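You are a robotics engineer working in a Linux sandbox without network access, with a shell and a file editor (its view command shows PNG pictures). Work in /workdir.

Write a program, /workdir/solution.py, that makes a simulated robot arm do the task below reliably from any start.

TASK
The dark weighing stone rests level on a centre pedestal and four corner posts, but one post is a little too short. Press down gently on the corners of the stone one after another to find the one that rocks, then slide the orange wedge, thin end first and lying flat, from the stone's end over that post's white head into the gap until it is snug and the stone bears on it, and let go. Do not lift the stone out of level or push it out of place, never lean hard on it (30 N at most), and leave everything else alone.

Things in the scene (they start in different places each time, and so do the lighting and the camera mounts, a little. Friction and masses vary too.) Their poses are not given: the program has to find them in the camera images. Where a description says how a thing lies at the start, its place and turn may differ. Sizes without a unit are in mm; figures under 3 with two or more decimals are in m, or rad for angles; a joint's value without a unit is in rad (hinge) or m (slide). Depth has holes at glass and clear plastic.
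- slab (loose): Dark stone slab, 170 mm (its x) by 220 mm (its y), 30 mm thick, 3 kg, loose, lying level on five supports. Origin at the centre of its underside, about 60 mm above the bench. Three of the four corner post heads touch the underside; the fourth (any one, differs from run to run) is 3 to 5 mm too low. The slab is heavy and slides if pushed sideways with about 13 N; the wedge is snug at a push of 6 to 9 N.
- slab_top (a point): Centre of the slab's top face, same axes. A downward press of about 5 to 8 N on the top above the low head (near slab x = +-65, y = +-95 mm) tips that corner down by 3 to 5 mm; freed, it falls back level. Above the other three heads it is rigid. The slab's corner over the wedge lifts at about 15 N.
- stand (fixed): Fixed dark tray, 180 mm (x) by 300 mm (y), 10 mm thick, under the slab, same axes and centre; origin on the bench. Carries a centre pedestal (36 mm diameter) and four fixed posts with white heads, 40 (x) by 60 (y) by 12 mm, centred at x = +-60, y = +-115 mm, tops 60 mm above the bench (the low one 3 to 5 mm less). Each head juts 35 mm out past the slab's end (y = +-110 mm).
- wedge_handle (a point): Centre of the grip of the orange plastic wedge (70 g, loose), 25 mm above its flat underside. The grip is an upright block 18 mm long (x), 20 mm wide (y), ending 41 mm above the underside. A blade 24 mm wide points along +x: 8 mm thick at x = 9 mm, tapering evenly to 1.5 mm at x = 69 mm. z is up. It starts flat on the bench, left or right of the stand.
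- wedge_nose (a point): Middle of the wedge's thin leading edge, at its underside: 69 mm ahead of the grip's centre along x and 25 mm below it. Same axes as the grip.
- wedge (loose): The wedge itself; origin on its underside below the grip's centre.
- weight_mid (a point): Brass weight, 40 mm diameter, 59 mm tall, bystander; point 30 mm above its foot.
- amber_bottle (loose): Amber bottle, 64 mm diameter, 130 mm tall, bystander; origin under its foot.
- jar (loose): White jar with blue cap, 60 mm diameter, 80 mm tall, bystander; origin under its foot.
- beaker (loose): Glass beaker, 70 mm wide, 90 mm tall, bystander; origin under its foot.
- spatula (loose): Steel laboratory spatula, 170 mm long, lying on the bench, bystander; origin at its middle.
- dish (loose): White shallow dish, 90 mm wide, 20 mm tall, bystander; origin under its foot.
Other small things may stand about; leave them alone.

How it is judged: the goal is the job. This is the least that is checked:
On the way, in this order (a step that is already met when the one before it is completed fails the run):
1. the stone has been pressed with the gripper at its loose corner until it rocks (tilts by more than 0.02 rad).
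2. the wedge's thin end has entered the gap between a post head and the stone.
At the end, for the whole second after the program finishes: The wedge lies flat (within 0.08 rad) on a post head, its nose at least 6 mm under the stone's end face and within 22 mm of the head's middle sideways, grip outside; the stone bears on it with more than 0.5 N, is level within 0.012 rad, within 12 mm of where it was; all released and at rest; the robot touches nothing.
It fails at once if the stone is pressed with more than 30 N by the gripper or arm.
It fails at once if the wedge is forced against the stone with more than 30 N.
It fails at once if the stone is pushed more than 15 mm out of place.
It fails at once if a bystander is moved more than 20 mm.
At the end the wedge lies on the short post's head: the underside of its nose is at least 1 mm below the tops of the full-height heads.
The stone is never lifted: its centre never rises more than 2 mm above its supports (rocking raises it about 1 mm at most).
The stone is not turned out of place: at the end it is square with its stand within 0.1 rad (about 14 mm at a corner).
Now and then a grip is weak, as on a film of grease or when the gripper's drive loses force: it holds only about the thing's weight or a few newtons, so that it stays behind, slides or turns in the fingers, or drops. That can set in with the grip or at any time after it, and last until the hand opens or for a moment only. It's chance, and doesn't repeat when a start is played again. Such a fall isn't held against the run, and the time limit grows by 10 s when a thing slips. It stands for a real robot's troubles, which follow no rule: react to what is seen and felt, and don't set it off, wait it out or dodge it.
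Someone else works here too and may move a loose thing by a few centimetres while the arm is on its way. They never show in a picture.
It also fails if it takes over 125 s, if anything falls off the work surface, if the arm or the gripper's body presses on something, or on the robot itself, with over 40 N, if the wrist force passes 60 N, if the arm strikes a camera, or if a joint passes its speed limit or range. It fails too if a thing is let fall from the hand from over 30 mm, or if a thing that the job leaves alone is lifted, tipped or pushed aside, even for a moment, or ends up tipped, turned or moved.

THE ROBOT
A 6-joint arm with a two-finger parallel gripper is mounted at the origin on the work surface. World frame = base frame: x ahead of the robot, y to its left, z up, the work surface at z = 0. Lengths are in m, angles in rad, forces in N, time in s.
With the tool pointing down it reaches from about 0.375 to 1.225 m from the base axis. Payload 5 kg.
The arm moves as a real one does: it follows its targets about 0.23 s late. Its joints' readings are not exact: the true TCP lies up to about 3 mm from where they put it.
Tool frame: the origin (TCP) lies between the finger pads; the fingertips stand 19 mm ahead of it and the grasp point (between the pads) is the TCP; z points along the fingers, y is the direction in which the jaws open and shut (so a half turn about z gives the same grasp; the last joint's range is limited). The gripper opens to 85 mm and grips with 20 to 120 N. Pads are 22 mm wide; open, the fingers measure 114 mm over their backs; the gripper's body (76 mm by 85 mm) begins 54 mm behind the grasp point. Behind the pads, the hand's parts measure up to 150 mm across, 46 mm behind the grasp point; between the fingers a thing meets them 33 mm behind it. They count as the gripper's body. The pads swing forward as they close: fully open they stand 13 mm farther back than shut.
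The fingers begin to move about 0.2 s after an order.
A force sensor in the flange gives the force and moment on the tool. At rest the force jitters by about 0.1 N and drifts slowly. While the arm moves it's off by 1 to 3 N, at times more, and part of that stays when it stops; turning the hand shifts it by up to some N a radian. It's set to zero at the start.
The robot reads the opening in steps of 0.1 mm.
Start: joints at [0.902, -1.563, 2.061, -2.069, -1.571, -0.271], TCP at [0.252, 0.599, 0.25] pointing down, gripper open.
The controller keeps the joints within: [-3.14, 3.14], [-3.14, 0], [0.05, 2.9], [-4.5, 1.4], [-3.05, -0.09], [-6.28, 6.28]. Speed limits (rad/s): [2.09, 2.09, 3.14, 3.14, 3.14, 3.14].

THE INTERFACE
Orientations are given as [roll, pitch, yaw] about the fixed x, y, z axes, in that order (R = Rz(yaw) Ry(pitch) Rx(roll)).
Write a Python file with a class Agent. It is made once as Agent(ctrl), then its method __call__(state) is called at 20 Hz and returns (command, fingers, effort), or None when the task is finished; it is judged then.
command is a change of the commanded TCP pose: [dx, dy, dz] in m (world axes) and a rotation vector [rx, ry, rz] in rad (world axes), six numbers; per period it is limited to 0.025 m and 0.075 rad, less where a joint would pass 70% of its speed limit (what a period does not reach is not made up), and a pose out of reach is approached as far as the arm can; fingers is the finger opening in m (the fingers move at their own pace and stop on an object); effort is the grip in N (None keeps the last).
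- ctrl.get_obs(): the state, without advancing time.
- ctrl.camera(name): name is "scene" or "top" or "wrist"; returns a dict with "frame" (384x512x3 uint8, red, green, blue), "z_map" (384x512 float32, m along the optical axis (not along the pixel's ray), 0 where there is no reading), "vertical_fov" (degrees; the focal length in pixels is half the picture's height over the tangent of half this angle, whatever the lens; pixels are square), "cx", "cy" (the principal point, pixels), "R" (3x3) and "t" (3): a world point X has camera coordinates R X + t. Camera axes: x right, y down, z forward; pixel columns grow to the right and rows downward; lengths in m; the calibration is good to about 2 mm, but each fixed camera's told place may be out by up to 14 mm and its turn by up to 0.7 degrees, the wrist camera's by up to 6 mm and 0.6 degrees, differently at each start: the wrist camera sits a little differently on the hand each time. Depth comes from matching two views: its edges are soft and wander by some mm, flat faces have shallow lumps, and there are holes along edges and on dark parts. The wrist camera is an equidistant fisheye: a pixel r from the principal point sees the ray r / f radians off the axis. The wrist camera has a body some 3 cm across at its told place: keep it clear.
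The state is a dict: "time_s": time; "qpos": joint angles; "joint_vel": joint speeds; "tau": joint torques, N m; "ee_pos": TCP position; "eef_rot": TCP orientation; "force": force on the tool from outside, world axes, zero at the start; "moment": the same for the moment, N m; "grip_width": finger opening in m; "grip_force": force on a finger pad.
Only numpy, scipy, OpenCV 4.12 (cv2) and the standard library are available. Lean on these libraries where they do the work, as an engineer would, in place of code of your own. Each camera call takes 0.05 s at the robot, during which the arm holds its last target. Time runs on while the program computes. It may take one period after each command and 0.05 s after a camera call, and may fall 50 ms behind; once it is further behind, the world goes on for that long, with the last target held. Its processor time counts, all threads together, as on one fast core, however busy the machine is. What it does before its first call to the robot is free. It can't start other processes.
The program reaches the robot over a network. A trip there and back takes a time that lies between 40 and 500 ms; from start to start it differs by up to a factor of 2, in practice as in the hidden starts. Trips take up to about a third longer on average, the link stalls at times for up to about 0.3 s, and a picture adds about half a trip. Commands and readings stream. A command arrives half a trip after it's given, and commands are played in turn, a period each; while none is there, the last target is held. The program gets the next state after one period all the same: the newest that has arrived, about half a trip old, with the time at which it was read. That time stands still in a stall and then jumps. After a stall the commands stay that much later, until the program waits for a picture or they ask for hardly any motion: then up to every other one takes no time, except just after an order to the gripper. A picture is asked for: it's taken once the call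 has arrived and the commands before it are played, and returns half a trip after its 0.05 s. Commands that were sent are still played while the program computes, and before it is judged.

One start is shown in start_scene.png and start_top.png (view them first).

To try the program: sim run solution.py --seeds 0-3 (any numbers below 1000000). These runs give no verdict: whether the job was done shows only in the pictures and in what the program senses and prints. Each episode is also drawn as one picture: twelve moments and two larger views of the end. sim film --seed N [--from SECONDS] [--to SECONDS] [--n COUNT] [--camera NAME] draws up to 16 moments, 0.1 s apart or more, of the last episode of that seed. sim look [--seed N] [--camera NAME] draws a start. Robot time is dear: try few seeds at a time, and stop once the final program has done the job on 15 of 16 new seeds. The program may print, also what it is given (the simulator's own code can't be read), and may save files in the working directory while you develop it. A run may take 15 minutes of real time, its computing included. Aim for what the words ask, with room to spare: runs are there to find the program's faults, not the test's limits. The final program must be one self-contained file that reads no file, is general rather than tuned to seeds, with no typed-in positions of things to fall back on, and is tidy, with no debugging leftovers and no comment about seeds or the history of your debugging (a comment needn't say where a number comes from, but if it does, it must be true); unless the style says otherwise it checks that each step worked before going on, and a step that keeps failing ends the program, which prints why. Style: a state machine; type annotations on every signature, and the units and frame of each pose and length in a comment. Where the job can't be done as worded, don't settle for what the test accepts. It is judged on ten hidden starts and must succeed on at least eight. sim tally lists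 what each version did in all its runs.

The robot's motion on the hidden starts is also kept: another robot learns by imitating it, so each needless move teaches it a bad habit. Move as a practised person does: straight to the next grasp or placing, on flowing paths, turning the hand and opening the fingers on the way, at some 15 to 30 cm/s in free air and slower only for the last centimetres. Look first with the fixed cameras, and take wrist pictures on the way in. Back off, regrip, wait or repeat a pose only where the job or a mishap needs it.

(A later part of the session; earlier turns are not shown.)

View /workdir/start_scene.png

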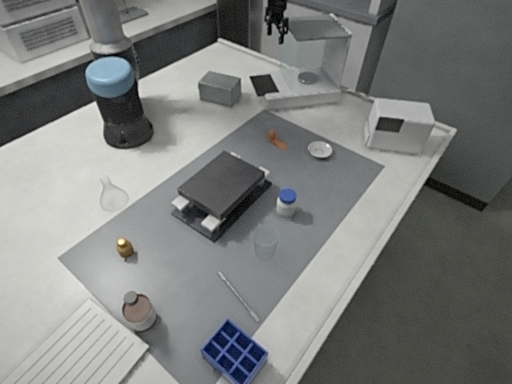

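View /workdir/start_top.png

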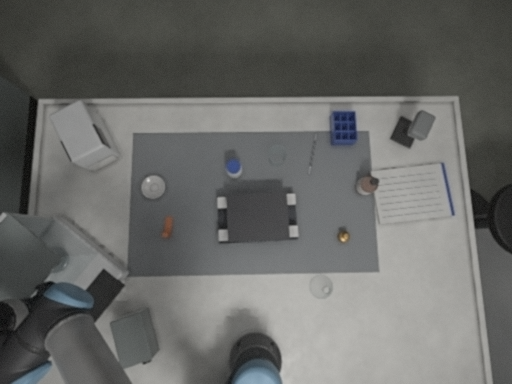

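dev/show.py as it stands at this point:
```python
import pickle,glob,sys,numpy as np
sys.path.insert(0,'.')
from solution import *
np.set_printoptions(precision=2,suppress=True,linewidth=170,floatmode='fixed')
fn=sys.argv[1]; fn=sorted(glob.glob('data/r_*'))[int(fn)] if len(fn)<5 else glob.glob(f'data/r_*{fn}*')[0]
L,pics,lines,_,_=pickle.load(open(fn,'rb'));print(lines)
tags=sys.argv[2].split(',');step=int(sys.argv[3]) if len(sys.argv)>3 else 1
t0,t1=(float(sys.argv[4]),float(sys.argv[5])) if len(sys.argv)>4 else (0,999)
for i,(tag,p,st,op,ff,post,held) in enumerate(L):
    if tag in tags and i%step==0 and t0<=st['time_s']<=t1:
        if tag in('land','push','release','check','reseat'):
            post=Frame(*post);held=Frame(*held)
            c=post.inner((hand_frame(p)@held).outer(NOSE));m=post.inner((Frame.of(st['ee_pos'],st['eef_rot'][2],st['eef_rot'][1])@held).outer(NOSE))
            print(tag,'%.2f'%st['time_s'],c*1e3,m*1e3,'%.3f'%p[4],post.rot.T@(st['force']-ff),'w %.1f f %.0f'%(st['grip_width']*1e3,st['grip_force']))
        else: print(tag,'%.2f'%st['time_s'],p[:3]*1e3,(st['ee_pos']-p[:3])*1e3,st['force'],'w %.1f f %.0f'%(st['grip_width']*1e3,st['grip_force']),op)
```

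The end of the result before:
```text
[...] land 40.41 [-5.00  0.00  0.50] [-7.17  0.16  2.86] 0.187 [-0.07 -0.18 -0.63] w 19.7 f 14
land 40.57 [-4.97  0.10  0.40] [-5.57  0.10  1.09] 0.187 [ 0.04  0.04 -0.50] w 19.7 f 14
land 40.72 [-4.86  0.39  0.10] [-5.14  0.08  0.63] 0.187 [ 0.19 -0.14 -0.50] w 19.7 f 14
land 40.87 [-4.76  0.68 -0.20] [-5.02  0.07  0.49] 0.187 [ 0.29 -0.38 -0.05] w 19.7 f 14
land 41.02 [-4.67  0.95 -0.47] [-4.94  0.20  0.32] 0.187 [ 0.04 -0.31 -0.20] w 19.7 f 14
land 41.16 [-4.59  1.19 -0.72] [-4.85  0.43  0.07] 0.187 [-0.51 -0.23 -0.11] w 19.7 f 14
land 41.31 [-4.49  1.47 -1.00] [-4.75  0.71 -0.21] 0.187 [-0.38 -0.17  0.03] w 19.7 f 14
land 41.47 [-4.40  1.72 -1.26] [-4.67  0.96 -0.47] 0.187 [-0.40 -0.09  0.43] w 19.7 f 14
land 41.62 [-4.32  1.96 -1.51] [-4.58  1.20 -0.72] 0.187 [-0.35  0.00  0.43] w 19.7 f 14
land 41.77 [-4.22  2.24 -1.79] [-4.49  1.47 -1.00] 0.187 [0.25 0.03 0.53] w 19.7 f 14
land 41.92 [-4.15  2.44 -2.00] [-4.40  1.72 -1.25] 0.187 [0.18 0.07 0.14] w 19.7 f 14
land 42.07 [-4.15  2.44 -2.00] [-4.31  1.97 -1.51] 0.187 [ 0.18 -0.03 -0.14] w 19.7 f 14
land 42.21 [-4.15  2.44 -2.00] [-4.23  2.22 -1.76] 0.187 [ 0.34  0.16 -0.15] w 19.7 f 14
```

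```bash
cd /workdir; python3 dev/show.py 6016340184 grasp,carry 1 12.3 15; python3 dev/show.py 8690653755 grasp,carry 1 16 19;python3 dev/show.py 8690653755 land,push,release,check 4; python3 dev/show.py 7168352619 grasp,carry 3
```

```text
['corner [-1. -1.] rocks: 7.3 N moves it 2.1 mm [tilt 0.023]', 'gap 3.8 mm; the wedge sits 1.8 mm and -0.007 rad off in the fingers', 'pushed with 7.1 N, 26.1 mm in (expected 21.0 mm) [land err 0.61]', 'nose 25.6 mm in, -0.2 mm off the middle, wedge tilted 0.001 rad, stone 0.005 rad', 'done']
grasp 12.42 [474.39 211.53  88.66] [ 15.15 -37.88  44.50] [ 3.72 -0.26  1.96] w 40.1 f 0 0.04
grasp 13.03 [473.37 211.33  87.69] [ 1.92 -0.05  2.83] [ 2.53 -0.74  0.02] w 40.1 f 0 0.04
grasp 13.08 [472.06 211.08  84.52] [3.18 0.35 5.48] [ 3.06 -0.37  0.25] w 40.1 f 0 0.04
grasp 13.12 [471.16 210.90  79.28] [ 4.06  0.61 10.41] [ 2.61 -0.34 -0.39] w 40.1 f 0 0.04
grasp 13.18 [470.67 210.80  72.51] [ 4.53  0.77 16.93] [ 2.66 -0.86 -0.27] w 40.1 f 0 0.04
grasp 13.21 [470.53 210.78  65.44] [ 4.66  0.83 23.89] [ 2.78 -0.59 -0.33] w 40.1 f 0 0.04
grasp 13.28 [470.53 210.78  58.37] [ 4.66  0.86 30.81] [ 2.93 -0.82 -0.02] w 40.1 f 0 0.04
grasp 13.33 [470.53 210.78  51.71] [ 4.65  0.88 37.40] [ 3.08 -0.70  0.17] w 40.1 f 0 0.04
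grasp 13.38 [470.53 210.78  45.94] [ 4.64  0.89 43.13] [ 2.85 -0.84 -0.02] w 40.1 f 0 0.04
grasp 13.43 [470.53 210.78  41.04] [ 4.56  0.87 47.96] [ 2.92 -0.83  0.27] w 40.1 f 0 0.04
grasp 13.47 [470.53 210.78  37.06] [ 4.36  0.82 51.79] [ 2.99 -0.66  0.74] w 40.1 f 0 0.04
grasp 13.53 [470.53 210.78  33.95] [ 3.94  0.71 54.36] [ 2.72 -0.88  0.48] w 40.1 f 0 0.04
grasp 13.56 [470.53 210.78  31.86] [ 3.55  0.66 55.74] [ 2.57 -0.61  1.48] w 40.1 f 0 0.04
grasp 13.63 [470.53 210.78  30.88] [ 2.59  0.49 53.46] [ 2.42 -0.45  0.48] w 40.1 f 0 0.04
grasp 13.68 [470.53 210.78  29.91] [ 1.99  0.38 50.76] [ 2.27 -0.87  0.54] w 40.1 f 0 0.04
grasp 13.73 [470.53 210.78  29.91] [ 1.52  0.28 46.12] [ 3.41 -1.69  0.53] w 40.1 f 0 0.0
grasp 13.78 [470.53 210.78  29.91] [ 1.21  0.22 41.66] [ 2.74 -0.57  0.83] w 40.1 f 0 0.0
grasp 13.83 [470.53 210.78  30.51] [ 0.89  0.15 34.35] [ 2.67 -0.89  0.55] w 40.1 f 0 0.0
grasp 13.88 [470.53 210.78  31.11] [ 0.68  0.10 27.94] [ 2.53 -0.60  0.80] w 40.1 f 0 0.0
grasp 13.93 [470.53 210.78  31.71] [ 0.53  0.07 22.67] [ 2.85 -0.08  0.73] w 40.1 f 0 0.0
grasp 13.97 [470.53 210.78  32.31] [ 0.39  0.05 16.88] [ 2.95 -0.33 -0.04] w 40.1 f 0 0.0
grasp 14.03 [470.53 210.78  32.91] [ 0.25  0.02 10.98] [ 2.71 -0.21 -0.49] w 40.1 f 0 0.0
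grasp 14.07 [470.53 210.78  32.91] [0.16 0.01 7.81] [ 2.14 -0.56 -0.66] w 40.1 f 0 0.0
grasp 14.12 [470.53 210.78  32.91] [ 0.08 -0.00  4.70] [1.75 0.21 0.25] w 40.1 f 0 0.0
grasp 14.18 [470.53 210.78  32.91] [ 0.05 -0.01  2.36] [ 2.32  0.48 -0.03] w 40.1 f 0 0.0
grasp 14.22 [470.53 210.78  32.91] [ 0.01 -0.01  0.85] [ 2.39 -0.08  0.22] w 40.1 f 0 0.0
grasp 14.28 [470.53 210.78  32.91] [-0.03 -0.02 -0.73] [ 3.34 -0.43 -0.72] w 38.6 f 0 0.0
grasp 14.33 [470.53 210.78  32.91] [-0.05 -0.01 -1.33] [ 3.11 -0.36 -0.02] w 31.7 f 0 0.0
grasp 14.38 [470.53 210.78  32.91] [-0.05 -0.01 -1.53] [ 2.87 -0.44 -0.35] w 25.4 f 0 0.0
carry 14.42 [470.53 210.78  34.21] [-0.04 -0.01 -2.84] [-1.45 -1.02 16.14] w 19.6 f 25 0.0
carry 14.47 [470.53 210.78  36.38] [-0.02 -0.01 -4.80] [ 2.93 -0.56 -0.93] w 19.6 f 23 0.0
carry 14.53 [470.53 210.78  40.58] [-0.07 -0.01 -8.70] [ 2.70 -0.42 -0.55] w 19.6 f 23 0.0
carry 14.57 [470.53 210.78  46.53] [ -0.05  -0.00 -14.36] [ 2.85 -0.51 -0.49] w 19.6 f 23 0.0
carry 14.63 [470.53 210.78  54.18] [ -0.03  -0.00 -21.76] [ 2.98 -0.29 -0.68] w 19.6 f 23 0.0
carry 14.68 [470.53 210.78  63.53] [ -0.03  -0.00 -30.96] [ 2.64 -0.40 -0.63] w 19.6 f 23 0.0
carry 14.73 [470.53 210.78  74.59] [ -0.04  -0.00 -41.92] [ 2.68 -0.25 -0.89] w 19.6 f 23 0.0
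carry 14.78 [470.53 210.78  87.34] [ -0.04  -0.00 -54.61] [ 2.50 -0.51 -0.75] w 19.6 f 23 0.0
carry 14.82 [470.67 210.19 100.38] [ -0.18   0.58 -67.60] [ 2.49 -0.34 -0.81] w 19.6 f 23 0.0
carry 14.86 [471.21 207.81 112.21] [ -0.73   2.96 -79.40] [ 2.68 -0.51 -1.00] w 19.6 f 23 0.0
carry 14.93 [472.19 203.53 122.55] [ -1.76   7.23 -89.36] [ 2.41 -0.61 -1.04] w 19.6 f 23 0.0
carry 14.98 [473.57 197.46 131.13] [ -3.17  13.30 -97.09] [ 3.00 -0.16 -1.13] w 19.6 f 23 0.0
['corner [-1. -1.] is firm: 12.1 N moves it 0.1 mm', 'corner [ 1. -1.] rocks: 7.0 N moves it 2.0 mm [tilt 0.026]', 'gap 3.2 mm; the wedge sits 2.9 mm and 0.055 rad off in the fingers', 'pushed with 6.6 N, 19.3 mm in (expected 15.8 mm) [land err 0.62]', 'nose 19.1 mm in, -1.1 mm off the middle, wedge tilted 0.025 rad, stone 0.004 rad', 'done']
grasp 16.15 [482.25 424.56  88.78] [  9.81 -20.37  38.11] [6.68 2.58 1.06] w 40.1 f 0 0.04
grasp 16.63 [480.88 423.78  88.05] [2.49 0.78 3.25] [ 8.15  2.01 -0.03] w 40.1 f 0 0.04
grasp 16.68 [478.90 422.64  85.25] [4.41 2.11 5.25] [7.87 2.05 0.33] w 40.1 f 0 0.04
grasp 16.73 [477.43 421.79  80.15] [5.85 3.08 9.83] [7.30 2.35 0.10] w 40.1 f 0 0.04
grasp 16.77 [476.64 421.34  73.36] [ 6.61  3.61 16.32] [7.37 2.29 0.25] w 40.1 f 0 0.04
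grasp 16.84 [476.41 421.20  66.27] [ 6.83  3.82 23.12] [7.09 2.14 0.22] w 40.1 f 0 0.04
grasp 16.88 [476.40 421.20  59.17] [ 6.83  3.85 30.10] [7.11 2.29 0.28] w 40.1 f 0 0.04
grasp 16.93 [476.40 421.20  52.46] [ 6.79  3.85 36.72] [7.46 2.24 0.32] w 40.1 f 0 0.04
grasp 16.97 [476.40 421.20  46.63] [ 6.63  3.76 42.45] [7.28 2.24 0.49] w 40.1 f 0 0.04
grasp 17.03 [476.40 421.20  41.70] [ 5.98  3.36 46.93] [8.49 2.32 1.02] w 40.1 f 0 0.04
grasp 17.08 [476.40 421.20  37.68] [ 5.15  2.88 49.91] [7.72 2.60 0.97] w 40.1 f 0 0.04
grasp 17.12 [476.40 421.20  34.52] [ 4.29  2.42 51.39] [6.62 2.15 1.02] w 40.1 f 0 0.04
grasp 17.18 [476.40 421.20  32.40] [ 3.12  1.78 49.71] [7.24 2.85 1.27] w 40.1 f 0 0.04
grasp 17.23 [476.40 421.20  31.43] [ 2.28  1.31 46.22] [7.82 1.69 1.17] w 40.1 f 0 0.04
grasp 17.27 [476.40 421.20  30.46] [ 1.74  1.00 42.83] [7.30 1.37 0.81] w 40.1 f 0 0.04
grasp 17.33 [476.40 421.20  30.46] [ 1.17  0.67 36.11] [7.67 3.29 0.84] w 40.1 f 0 0.0
grasp 17.38 [476.40 421.20  30.46] [ 0.83  0.47 30.29] [7.54 2.02 1.20] w 40.1 f 0 0.0
grasp 17.43 [476.40 421.20  31.06] [ 0.59  0.33 24.05] [ 7.02  1.83 -0.22] w 40.1 f 0 0.0
grasp 17.48 [476.40 421.20  31.66] [ 0.40  0.22 18.23] [ 8.11  2.08 -0.37] w 40.1 f 0 0.0
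grasp 17.52 [476.40 421.20  32.26] [ 0.32  0.17 14.55] [7.02 3.05 0.02] w 40.1 f 0 0.0
grasp 17.58 [476.40 421.20  32.86] [0.16 0.07 8.50] [ 7.46  2.95 -0.24] w 40.1 f 0 0.0
grasp 17.63 [476.40 421.20  33.46] [0.07 0.03 4.75] [ 7.21  1.39 -0.21] w 40.1 f 0 0.0
grasp 17.68 [476.40 421.20  33.46] [ 0.02 -0.00  2.32] [ 8.07  2.42 -0.05] w 40.1 f 0 0.0
grasp 17.73 [476.40 421.20  33.46] [-0.01 -0.02  0.82] [ 7.90  2.78 -0.18] w 40.1 f 0 0.0
grasp 17.78 [476.40 421.20  33.46] [-0.04 -0.03 -0.60] [ 7.76  2.35 -0.02] w 39.4 f 0 0.0
grasp 17.83 [476.40 421.20  33.46] [-0.04 -0.03 -1.27] [7.39 2.16 0.30] w 32.9 f 0 0.0
grasp 17.88 [476.40 421.20  33.46] [-0.05 -0.03 -1.53] [7.31 2.54 0.09] w 25.4 f 0 0.0
carry 17.93 [476.40 421.20  34.77] [-0.01 -0.02 -2.80] [7.57 2.49 0.50] w 19.6 f 23 0.0
carry 17.98 [476.40 421.20  36.94] [-0.01 -0.01 -4.76] [ 7.52  2.31 -0.47] w 19.6 f 23 0.0
carry 18.02 [476.40 421.20  41.16] [-0.04 -0.02 -8.76] [ 7.37  2.17 -0.18] w 19.6 f 23 0.0
carry 18.07 [476.40 421.20  47.12] [ -0.04  -0.02 -14.43] [ 7.35  2.27 -0.26] w 19.6 f 23 0.0
carry 18.13 [476.40 421.20  54.79] [ -0.03  -0.02 -21.84] [ 7.54  2.25 -0.37] w 19.6 f 23 0.0
carry 18.18 [476.40 421.20  64.16] [ -0.03  -0.01 -31.08] [ 7.54  1.96 -0.34] w 19.8 f 14 0.0
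carry 18.23 [476.40 421.20  75.24] [ -0.03  -0.01 -42.05] [ 7.67  2.04 -0.40] w 19.8 f 9 0.0
carry 18.27 [476.40 421.20  88.03] [ -0.04  -0.02 -54.74] [ 7.51  1.84 -0.75] w 19.8 f 8 0.0
carry 18.33 [476.58 420.73 101.13] [ -0.28   0.42 -67.44] [ 7.79  1.95 -1.41] w 19.8 f 8 0.0
carry 18.38 [477.41 418.60 113.05] [ -1.12   2.54 -78.51] [ 7.46  1.87 -1.40] w 19.8 f 8 0.0
carry 18.43 [478.92 414.70 123.40] [ -2.66   6.41 -87.19] [ 6.92  2.31 -1.13] w 19.8 f 8 0.0
carry 18.48 [481.15 408.93 132.24] [ -4.92  12.16 -93.27] [ 7.45  2.58 -1.98] w 19.1 f 55 0.0
carry 18.53 [484.03 401.48 139.34] [ -7.80  19.61 -96.29] [ 7.93  1.69 -1.98] w 19.1 f 55 0.0
carry 18.58 [487.55 392.39 144.75] [-11.29  28.72 -96.19] [ 6.04  2.14 -2.67] w 19.1 f 55 0.0
carry 18.63 [491.73 381.57 148.59] [-15.39  39.57 -92.98] [ 7.10  2.97 -1.34] w 19.1 f 55 0.0
carry 18.68 [496.34 369.66 150.77] [-19.87  51.51 -86.58] [ 5.74  3.47 -2.08] w 19.1 f 55 0.0
carry 18.74 [500.89 357.89 151.50] [-24.13  63.13 -75.72] [ 7.20  2.68 -1.66] w 19.1 f 55 0.0
carry 18.78 [505.32 346.43 151.53] [-28.17  74.08 -66.85] [ 6.17  2.19 -2.88] w 19.1 f 55 0.0
carry 18.84 [509.63 335.30 151.53] [-31.58  83.49 -54.28] [ 7.16  3.41 -2.23] w 19.1 f 55 0.0
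carry 18.88 [513.81 324.47 151.53] [-34.81  92.13 -45.61] [ 6.00  0.96 -0.04] w 19.1 f 55 0.0
carry 18.93 [517.90 313.92 151.53] [-37.31  98.82 -35.95] [7.26 3.62 0.30] w 19.1 f 55 0.0
carry 18.97 [521.88 303.63 151.53] [-39.95 105.73 -30.08] [7.23 2.51 0.62] w 19.1 f 55 0.0
['corner [-1. -1.] is firm: 12.1 N moves it 0.1 mm', 'corner [ 1. -1.] rocks: 7.0 N moves it 2.0 mm [tilt 0.026]', 'gap 3.2 mm; the wedge sits 2.9 mm and 0.055 rad off in the fingers', 'pushed with 6.6 N, 19.3 mm in (expected 15.8 mm) [land err 0.62]', 'nose 19.1 mm in, -1.1 mm off the middle, wedge tilted 0.025 rad, stone 0.004 rad', 'done']
land 21.83 [-23.39  -1.72  16.50] [-27.39  -2.06  22.19] 0.067 [-1.24  5.99 -0.42] w 19.1 f 55
land 22.04 [-12.74  -0.72   7.24] [-28.06  -2.11  20.92] 0.042 [-1.37  5.39 -0.17] w 19.1 f 55
land 22.24 [-5.70 -0.07  1.11] [-26.29  -2.03  19.13] 0.026 [-1.74  4.97 -0.55] w 19.1 f 55
land 22.44 [-5.00 -0.00  0.50] [-18.70  -1.30  12.41] 0.025 [ 0.27 -0.61 -0.89] w 19.1 f 55
land 22.62 [-5.00 -0.00  0.50] [-10.54  -0.47   5.25] 0.025 [ 0.04  0.30 -0.12] w 19.1 f 55
land 22.84 [-5.00 -0.00  0.50] [-6.03 -0.02  1.34] 0.025 [ 0.02  0.38 -0.19] w 19.1 f 55
land 23.04 [-4.75  0.31  0.10] [-5.16  0.03  0.62] 0.025 [-0.09  0.08  0.16] w 19.1 f 55
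land 23.24 [-4.49  0.62 -0.30] [-4.99  0.04  0.48] 0.025 [-0.29  0.04  0.33] w 19.1 f 55
land 23.43 [-4.35  0.79 -0.52] [-4.86  0.17  0.29] 0.025 [-0.15  0.07  0.12] w 19.1 f 55
land 23.64 [-4.10  1.09 -0.91] [-4.61  0.47 -0.09] 0.025 [ 0.04  0.02 -0.25] w 19.1 f 55
land 23.84 [-3.91  1.33 -1.22] [-4.41  0.71 -0.40] 0.025 [ 0.10  0.03 -0.08] w 19.1 f 55
push 24.04 [-4.17  0.86  0.00] [-4.29  0.86 -0.00] 0.024 [-0.34 -0.44  1.96] w 19.1 f 55
push 24.24 [-2.42  0.86  0.02] [-4.23  0.98 -0.17] 0.010 [-1.09 -0.05  3.60] w 19.1 f 55
push 24.44 [0.58 0.86 0.05] [-4.19  1.00 -0.18] -0.014 [-1.09  0.25  3.62] w 19.1 f 55
push 24.64 [3.58 0.86 0.07] [-3.41  0.87  0.01] -0.038 [-0.16  0.08  1.48] w 19.1 f 55
push 24.84 [6.58 0.86 0.07] [-1.15  0.84  0.05] -0.055 [-0.49  0.07  0.96] w 19.1 f 55
push 25.04 [9.58 0.86 0.08] [1.69 0.84 0.07] -0.055 [-0.95  0.32  0.50] w 19.1 f 55
push 25.23 [11.83  0.86  0.08] [4.50 0.83 0.09] -0.055 [-0.40 -0.33  1.11] w 19.1 f 55
push 25.44 [11.83  0.86  0.10] [7.41 0.63 0.31] -0.055 [-1.59  0.29  3.23] w 19.1 f 55
push 25.64 [11.94  0.86  0.13] [10.14  0.59  0.40] -0.055 [-1.67 -0.19  3.75] w 19.1 f 55
push 25.84 [12.74  0.86  0.16] [11.22  0.58  0.43] -0.055 [-1.87  0.01  3.97] w 19.1 f 55
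push 26.04 [13.27  0.86  0.19] [11.48  0.58  0.44] -0.055 [-1.76 -0.53  4.27] w 19.1 f 55
push 26.24 [13.78  0.86  0.22] [11.99  0.59  0.45] -0.055 [-1.53 -0.51  3.89] w 19.1 f 55
push 26.43 [14.41  0.86  0.24] [12.63  0.61  0.46] -0.055 [-1.31 -0.11  3.46] w 19.1 f 55
push 26.64 [14.93  0.86  0.27] [13.16  0.63  0.47] -0.055 [-1.40  0.16  3.21] w 19.1 f 55
push 26.84 [15.57  0.86  0.29] [13.78  0.64  0.49] -0.055 [-1.13  0.13  3.11] w 19.1 f 55
push 27.03 [16.15  0.86  0.31] [14.33  0.65  0.50] -0.055 [-0.78  0.10  2.90] w 19.1 f 55
push 27.25 [16.81  0.86  0.33] [14.97  0.66  0.51] -0.055 [-1.00 -0.31  3.14] w 19.1 f 55
push 27.44 [17.28  0.86  0.35] [15.53  0.67  0.52] -0.055 [-1.39  0.02  2.61] w 19.1 f 55
push 27.64 [17.76  0.86  0.37] [16.10  0.67  0.54] -0.055 [-2.04  0.12  2.27] w 19.1 f 55
push 27.83 [18.14  0.86  0.39] [16.60  0.67  0.56] -0.055 [-2.79  0.02  2.22] w 19.1 f 55
push 28.04 [18.55  0.86  0.40] [17.08  0.68  0.58] -0.055 [-3.11  0.24  1.36] w 19.1 f 55
push 28.23 [18.83  0.86  0.41] [17.47  0.68  0.59] -0.055 [-3.76  0.06  1.04] w 19.1 f 55
push 28.44 [19.11  0.86  0.41] [17.86  0.68  0.60] -0.055 [-4.38 -0.01  0.44] w 19.1 f 55
push 28.64 [19.37  0.86  0.41] [18.17  0.68  0.61] -0.055 [-4.92  0.33  0.74] w 19.1 f 55
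push 28.84 [19.54  0.86  0.41] [18.43  0.68  0.61] -0.055 [-5.27  0.20  0.22] w 19.1 f 55
push 29.04 [19.75  0.86  0.41] [18.66  0.68  0.62] -0.055 [-5.43  0.29  0.27] w 19.1 f 55
push 29.24 [19.87  0.86  0.41] [18.83  0.67  0.62] -0.055 [-5.96  0.13 -0.23] w 19.1 f 55
push 29.44 [20.03  0.86  0.40] [19.01  0.67  0.63] -0.055 [-6.03 -0.17 -0.16] w 19.1 f 55
push 29.63 [20.10  0.86  0.40] [19.16  0.67  0.63] -0.055 [-6.14  0.27 -0.42] w 19.1 f 55
release 29.84 [20.15  0.86  0.40] [19.29  0.66  0.63] -0.055 [-7.09  0.57 -0.55] w 19.1 f 55
release 30.04 [20.15  0.86  0.40] [19.39  0.66  0.63] -0.055 [-7.08  0.52 -0.69] w 19.1 f 55
release 30.24 [20.15  0.86  0.40] [19.84  0.77  0.51] -0.055 [ 0.15 -0.26 -0.08] w 25.0 f 0
release 30.44 [19.66  0.83 12.60] [20.14  0.87  0.40] -0.043 [-0.20 -0.18 -0.15] w 40.1 f 0
release 30.65 [18.56  0.74 39.03] [20.14  0.88  0.48] -0.016 [ 0.01 -0.15 -0.38] w 40.1 f 0
release 30.84 [17.96  0.69 52.89] [20.00  0.97  5.40] -0.002 [ 0.98  0.51 -0.11] w 40.1 f 0
check 31.46 [17.93 -0.22 53.44] [17.93  0.58 52.60] 0.000 [0.50 0.50 0.17] w 40.1 f 0
check 31.66 [17.97 -1.69 30.70] [17.89  0.66 54.35] 0.000 [0.31 0.78 0.34] w 40.1 f 0
check 31.86 [17.97 -1.70  5.64] [17.87  0.25 54.08] 0.000 [-0.09  0.26  0.26] w 40.1 f 0
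check 32.06 [17.97 -1.70 -4.88] [17.77 -1.25 42.51] 0.000 [0.25 0.52 1.55] w 40.1 f 0
check 32.26 [17.97 -1.70 -5.87] [17.84 -1.71 19.39] 0.000 [0.30 0.46 0.26] w 40.1 f 0
check 32.45 [17.97 -1.70 -5.87] [17.97 -1.66  2.55] 0.000 [ 0.91  0.23 -0.93] w 40.1 f 0
check 32.67 [17.97 -1.70 -5.87] [18.00 -1.65 -4.38] 0.000 [ 0.38 -0.12  0.21] w 40.1 f 0
check 32.84 [17.97 -1.70 -5.87] [17.98 -1.68 -5.53] 0.000 [0.62 0.43 0.69] w 40.1 f 0
check 33.06 [17.97 -1.70 -5.87] [17.98 -1.69 -5.81] 0.000 [ 0.08 -0.05 -0.03] w 40.1 f 0
check 33.27 [17.97 -1.70 -5.87] [17.97 -1.70 -5.85] 0.000 [-0.15  0.12  0.03] w 40.1 f 0
check 33.44 [17.97 -1.70 -5.87] [17.97 -1.70 -5.86] 0.000 [0.01 0.01 0.00] w 36.4 f 0
check 33.65 [19.13 -1.08 -0.46] [19.10 -1.05 -0.41] 0.000 [0.37 2.12 2.61] w 19.8 f 22
check 33.86 [19.13 -1.08 -0.46] [19.10 -1.05 -0.41] 0.000 [0.43 2.11 2.65] w 19.8 f 22
check 34.06 [19.13 -1.08 -0.46] [19.10 -1.04 -0.40] 0.000 [0.33 2.17 2.89] w 19.8 f 22
check 34.26 [19.13 -1.08 -0.46] [19.10 -1.05 -0.41] 0.000 [0.24 2.12 2.65] w 19.8 f 22
check 34.46 [18.83 -1.08 -0.46] [19.10 -1.05 -0.40] 0.000 [0.36 2.22 2.56] w 19.8 f 22
check 34.66 [18.43 -1.08 -0.46] [19.10 -1.05 -0.41] 0.000 [0.23 2.10 2.45] w 19.8 f 22
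check 34.86 [18.03 -1.08 -0.46] [18.98 -1.02 -0.41] 0.000 [1.49 2.57 3.16] w 19.8 f 22
check 35.05 [17.63 -1.08 -0.46] [18.91 -1.00 -0.42] 0.000 [5.01 2.89 5.59] w 19.8 f 22
check 35.26 [17.23 -1.08 -0.46] [18.80 -0.98 -0.44] 0.000 [9.50 2.96 7.89] w 19.8 f 22
check 35.46 [16.83 -1.08 -0.46] [18.55 -0.95 -0.47] 0.000 [11.04  2.92  8.08] w 19.8 f 20
check 35.66 [16.43 -1.08 -0.46] [18.26 -0.93 -0.49] 0.000 [11.07  3.00  7.65] w 19.8 f 19
check 35.86 [16.03 -1.08 -0.46] [17.96 -0.92 -0.52] 0.000 [12.84  2.64  7.82] w 19.8 f 19
check 36.06 [15.63 -1.08 -0.46] [16.88 -1.05 -0.47] 0.000 [ 1.68 -0.29  0.10] w 19.7 f 20
check 36.25 [15.23 -1.08 -0.46] [16.37 -1.07 -0.47] 0.000 [ 0.62 -0.52 -0.42] w 19.7 f 20
check 36.46 [14.83 -1.08 -0.46] [15.92 -1.07 -0.47] 0.000 [ 0.45 -0.29 -0.76] w 19.7 f 20
check 36.67 [14.63 -1.08 -0.46] [15.49 -1.07 -0.47] 0.000 [ 0.41 -0.25 -0.46] w 19.7 f 20
check 36.86 [14.63 -1.08 -0.46] [15.11 -1.07 -0.47] 0.000 [ 0.36 -0.33 -0.66] w 19.7 f 20
check 37.06 [14.63 -1.08 -0.46] [14.78 -1.07 -0.47] 0.000 [ 0.43 -0.46 -0.91] w 19.7 f 20
check 37.26 [14.63 -1.08 -0.46] [14.68 -1.07 -0.47] 0.000 [ 0.36 -0.36 -0.64] w 19.7 f 20
['corner [-1.  1.] is firm: 12.3 N moves it 0.1 mm', 'corner [1. 1.] is firm: 12.5 N moves it 0.2 mm', 'corner [ 1. -1.] rocks: 6.4 N moves it 2.0 mm [tilt 0.028]', 'gap 3.3 mm; the wedge sits 2.2 mm and 0.002 rad off in the fingers', 'the nose does not meet the head', 'gap 3.4 mm; the wedge sits 2.4 mm and -0.026 rad off in the fingers', 'the nose does not meet the head', 'gap 3.4 mm; the wedge sits 2.7 mm and -0.049 rad off in the fingers', 'the nose does not meet the head', 'gap 3.4 mm; the wedge sits 2.8 mm and -0.075 rad off in the fingers', 'the nose does not meet the head', 'gap 3.2 mm; the wedge sits 3.1 mm and -0.107 rad off in the fingers', 'the nose does not meet the head', 'giving up: CARRY keeps failing']
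grasp 16.67 [ 461.21 -244.76   83.81] [-0.14  4.13  7.17] [ 1.49 -0.76  0.07] w 40.1 f 0 0.04
grasp 16.82 [ 461.39 -246.36   64.68] [-0.56  5.48 24.82] [ 0.89 -0.46  0.43] w 40.1 f 0 0.04
grasp 16.98 [ 461.39 -246.36   45.26] [-0.45  4.34 42.96] [ 0.35 -0.78  0.92] w 40.1 f 0 0.04
grasp 17.05 [ 461.39 -246.36   33.33] [-0.23  3.05 52.16] [ 0.42 -1.29  0.87] w 40.1 f 0 0.04
grasp 17.27 [ 461.39 -246.36   29.31] [ 0.09  0.45 35.49] [ 0.30  0.05 -0.16] w 40.1 f 0 0.04
grasp 17.42 [ 461.39 -246.36   29.91] [ 0.01  0.14 25.11] [ 0.53 -0.03  0.16] w 40.1 f 0 0.0
grasp 17.57 [ 461.39 -246.36   31.71] [ 0.09 -0.06 12.49] [ 1.66 -0.87 -0.59] w 40.1 f 0 0.0
grasp 17.71 [ 461.39 -246.36   32.31] [ 0.01 -0.01  3.83] [ 1.44 -0.26 -0.63] w 40.1 f 0 0.0
grasp 17.86 [ 461.39 -246.36   32.31] [-0.05  0.03 -0.84] [ 1.34 -0.64 -0.16] w 39.4 f 0 0.0
carry 18.02 [ 461.39 -246.36   33.60] [-0.02  0.01 -2.82] [ 1.17 -0.38 -0.24] w 19.6 f 25 0.0
carry 18.16 [ 461.39 -246.36   45.46] [ -0.04   0.04 -13.90] [ 0.93 -1.11 -0.65] w 19.6 f 25 0.0
carry 18.32 [ 461.65 -246.25   72.52] [ -0.28  -0.08 -40.45] [ 0.34 -0.57 -0.56] w 19.7 f 15 0.0
carry 18.47 [ 471.20 -242.23  103.35] [ -9.88  -4.05 -70.58] [ 0.82 -0.13 -0.96] w 19.7 f 14 0.0
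carry 18.62 [ 492.32 -233.35  119.97] [-31.07 -12.89 -80.52] [ 1.37 -0.50 -1.96] w 19.7 f 14 0.0
carry 18.77 [ 519.54 -221.90  125.24] [-57.80 -24.35 -67.76] [ 1.18 -0.21 -0.08] w 19.7 f 14 0.0
carry 18.92 [ 542.83 -212.11  125.19] [-76.26 -32.68 -42.82] [-0.89 -1.93  0.39] w 19.7 f 14 0.0
carry 19.06 [ 562.18 -203.97  124.56] [-82.90 -35.74 -20.56] [-1.15  1.26  0.36] w 19.7 f 14 0.0
carry 19.23 [ 577.35 -197.59  123.26] [-74.05 -32.11  -4.61] [-2.13 -0.66 -1.46] w 19.8 f 14 0.0
carry 19.37 [ 585.96 -193.97  121.09] [-60.38 -26.24   2.20] [-0.31 -0.49 -0.42] w 19.8 f 14 0.0
carry 23.71 [ 585.05 -184.53   98.36] [ 2.06  8.98 -7.23] [-1.25  0.17 -0.58] w 19.8 f 14 0.0
carry 23.87 [ 585.00 -185.08  118.91] [  1.00   4.71 -27.77] [-1.17  1.03 -0.47] w 19.8 f 14 0.0
carry 24.02 [ 584.85 -186.95  137.21] [  0.39   3.84 -44.57] [ 0.16  0.71 -1.98] w 19.8 f 14 0.0
carry 24.17 [ 584.43 -192.21  143.68] [  0.53   8.03 -42.11] [-1.34 -0.10 -1.56] w 19.8 f 14 0.0
carry 24.30 [ 584.11 -196.25  130.73] [  0.97  11.06 -14.31] [-0.24 -0.11 -0.76] w 19.8 f 14 0.0
carry 24.47 [ 584.08 -196.66  121.31] [ 0.97  8.85 12.41] [-1.68  0.24 -1.03] w 19.8 f 14 0.0
carry 28.57 [ 585.35 -184.76   99.34] [ 2.18  9.45 -7.93] [-1.27  0.50 -0.83] w 19.8 f 14 0.0
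carry 28.73 [ 585.29 -185.43  121.32] [  1.08   5.12 -29.89] [-1.24  0.49 -1.81] w 19.8 f 14 0.0
carry 28.87 [ 585.10 -187.65  139.29] [  0.49   4.51 -46.47] [-0.53  0.26 -1.87] w 19.8 f 14 0.0
carry 29.02 [ 584.56 -193.82  142.18] [  0.71   9.40 -39.35] [-1.35  0.69 -2.82] w 19.8 f 14 0.0
carry 29.18 [ 584.31 -196.71  127.60] [ 1.09 10.95 -7.23] [-0.16  0.28 -2.03] w 19.8 f 14 0.0
carry 29.32 [ 584.30 -196.90  120.61] [ 1.01  8.16 14.44] [-0.92  0.65 -1.35] w 19.8 f 14 0.0
carry 33.42 [ 585.49 -184.47   95.17] [ 2.35 10.20 -3.59] [-1.35  0.29 -0.69] w 19.8 f 14 0.0
carry 33.58 [ 585.46 -184.79  113.32] [  1.32   5.92 -21.74] [-1.27  0.25 -0.34] w 19.8 f 14 0.0
carry 33.73 [ 585.32 -186.40  134.40] [  0.52   3.93 -42.21] [-1.17  0.31 -1.53] w 19.7 f 14 0.0
carry 33.88 [ 584.92 -191.05  144.15] [  0.52   7.23 -46.31] [-0.51 -0.19 -1.67] w 19.7 f 14 0.0
carry 34.03 [ 584.50 -195.96  132.28] [  1.00  10.98 -17.90] [-1.08  0.11 -1.61] w 19.7 f 14 0.0
carry 34.17 [ 584.45 -196.48  121.92] [1.08 9.51 8.55] [-1.27 -0.47 -1.38] w 19.7 f 14 0.0
carry 38.28 [ 585.69 -184.33   99.54] [ 2.12  9.24 -7.86] [-0.18  0.30 -1.08] w 19.7 f 14 0.0
carry 38.44 [ 585.64 -184.99  121.37] [  1.05   5.02 -29.68] [-1.04 -0.00 -0.57] w 19.7 f 14 0.0
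carry 38.58 [ 585.46 -187.18  139.35] [  0.46   4.44 -46.28] [-1.22  0.22 -2.24] w 19.7 f 14 0.0
carry 38.74 [ 584.98 -193.24  142.31] [  0.63   9.24 -39.32] [-0.44 -0.70 -2.52] w 19.7 f 14 0.0
carry 38.89 [ 584.75 -196.11  127.96] [ 1.01 10.80 -7.50] [-0.32  0.03 -1.89] w 19.7 f 14 0.0
carry 39.03 [ 584.73 -196.31  121.04] [ 0.96  8.28 13.52] [-1.55  1.30 -1.33] w 19.7 f 14 0.0
grasp 46.64 [572.84  15.52 177.56] [ 0.08 -0.07 -1.24] [-1.34  0.35  0.18] w 40.1 f 0 0.04
grasp 46.80 [572.93  15.54 162.10] [-0.11 -0.06 16.26] [-1.11 -0.05 -0.32] w 40.1 f 0 0.04
grasp 46.94 [572.94  15.54 141.27] [-0.11 -0.04 37.43] [-0.98 -0.01 -0.76] w 40.1 f 0 0.04
grasp 47.10 [572.94  15.54 126.60] [ 0.13 -0.06 47.69] [-1.15  0.45  0.68] w 40.1 f 0 0.04
grasp 47.24 [572.94  15.54 120.41] [ 0.27 -0.08 40.90] [-0.80  0.59  0.44] w 40.1 f 0 0.04
grasp 47.40 [572.94  15.54 119.44] [ 0.20 -0.06 23.65] [-0.99  0.59  0.34] w 40.1 f 0 0.0
grasp 47.55 [572.94  15.54 121.24] [ 0.04 -0.02  8.50] [-1.84  1.05  0.03] w 40.1 f 0 0.0
grasp 47.69 [572.94  15.54 122.44] [-0.05  0.00  0.56] [-0.70  0.09 -0.23] w 40.1 f 0 0.0
grasp 47.85 [572.94  15.54 122.44] [-0.06  0.01 -1.55] [-0.87  0.34  0.18] w 24.2 f 0 0.0
```

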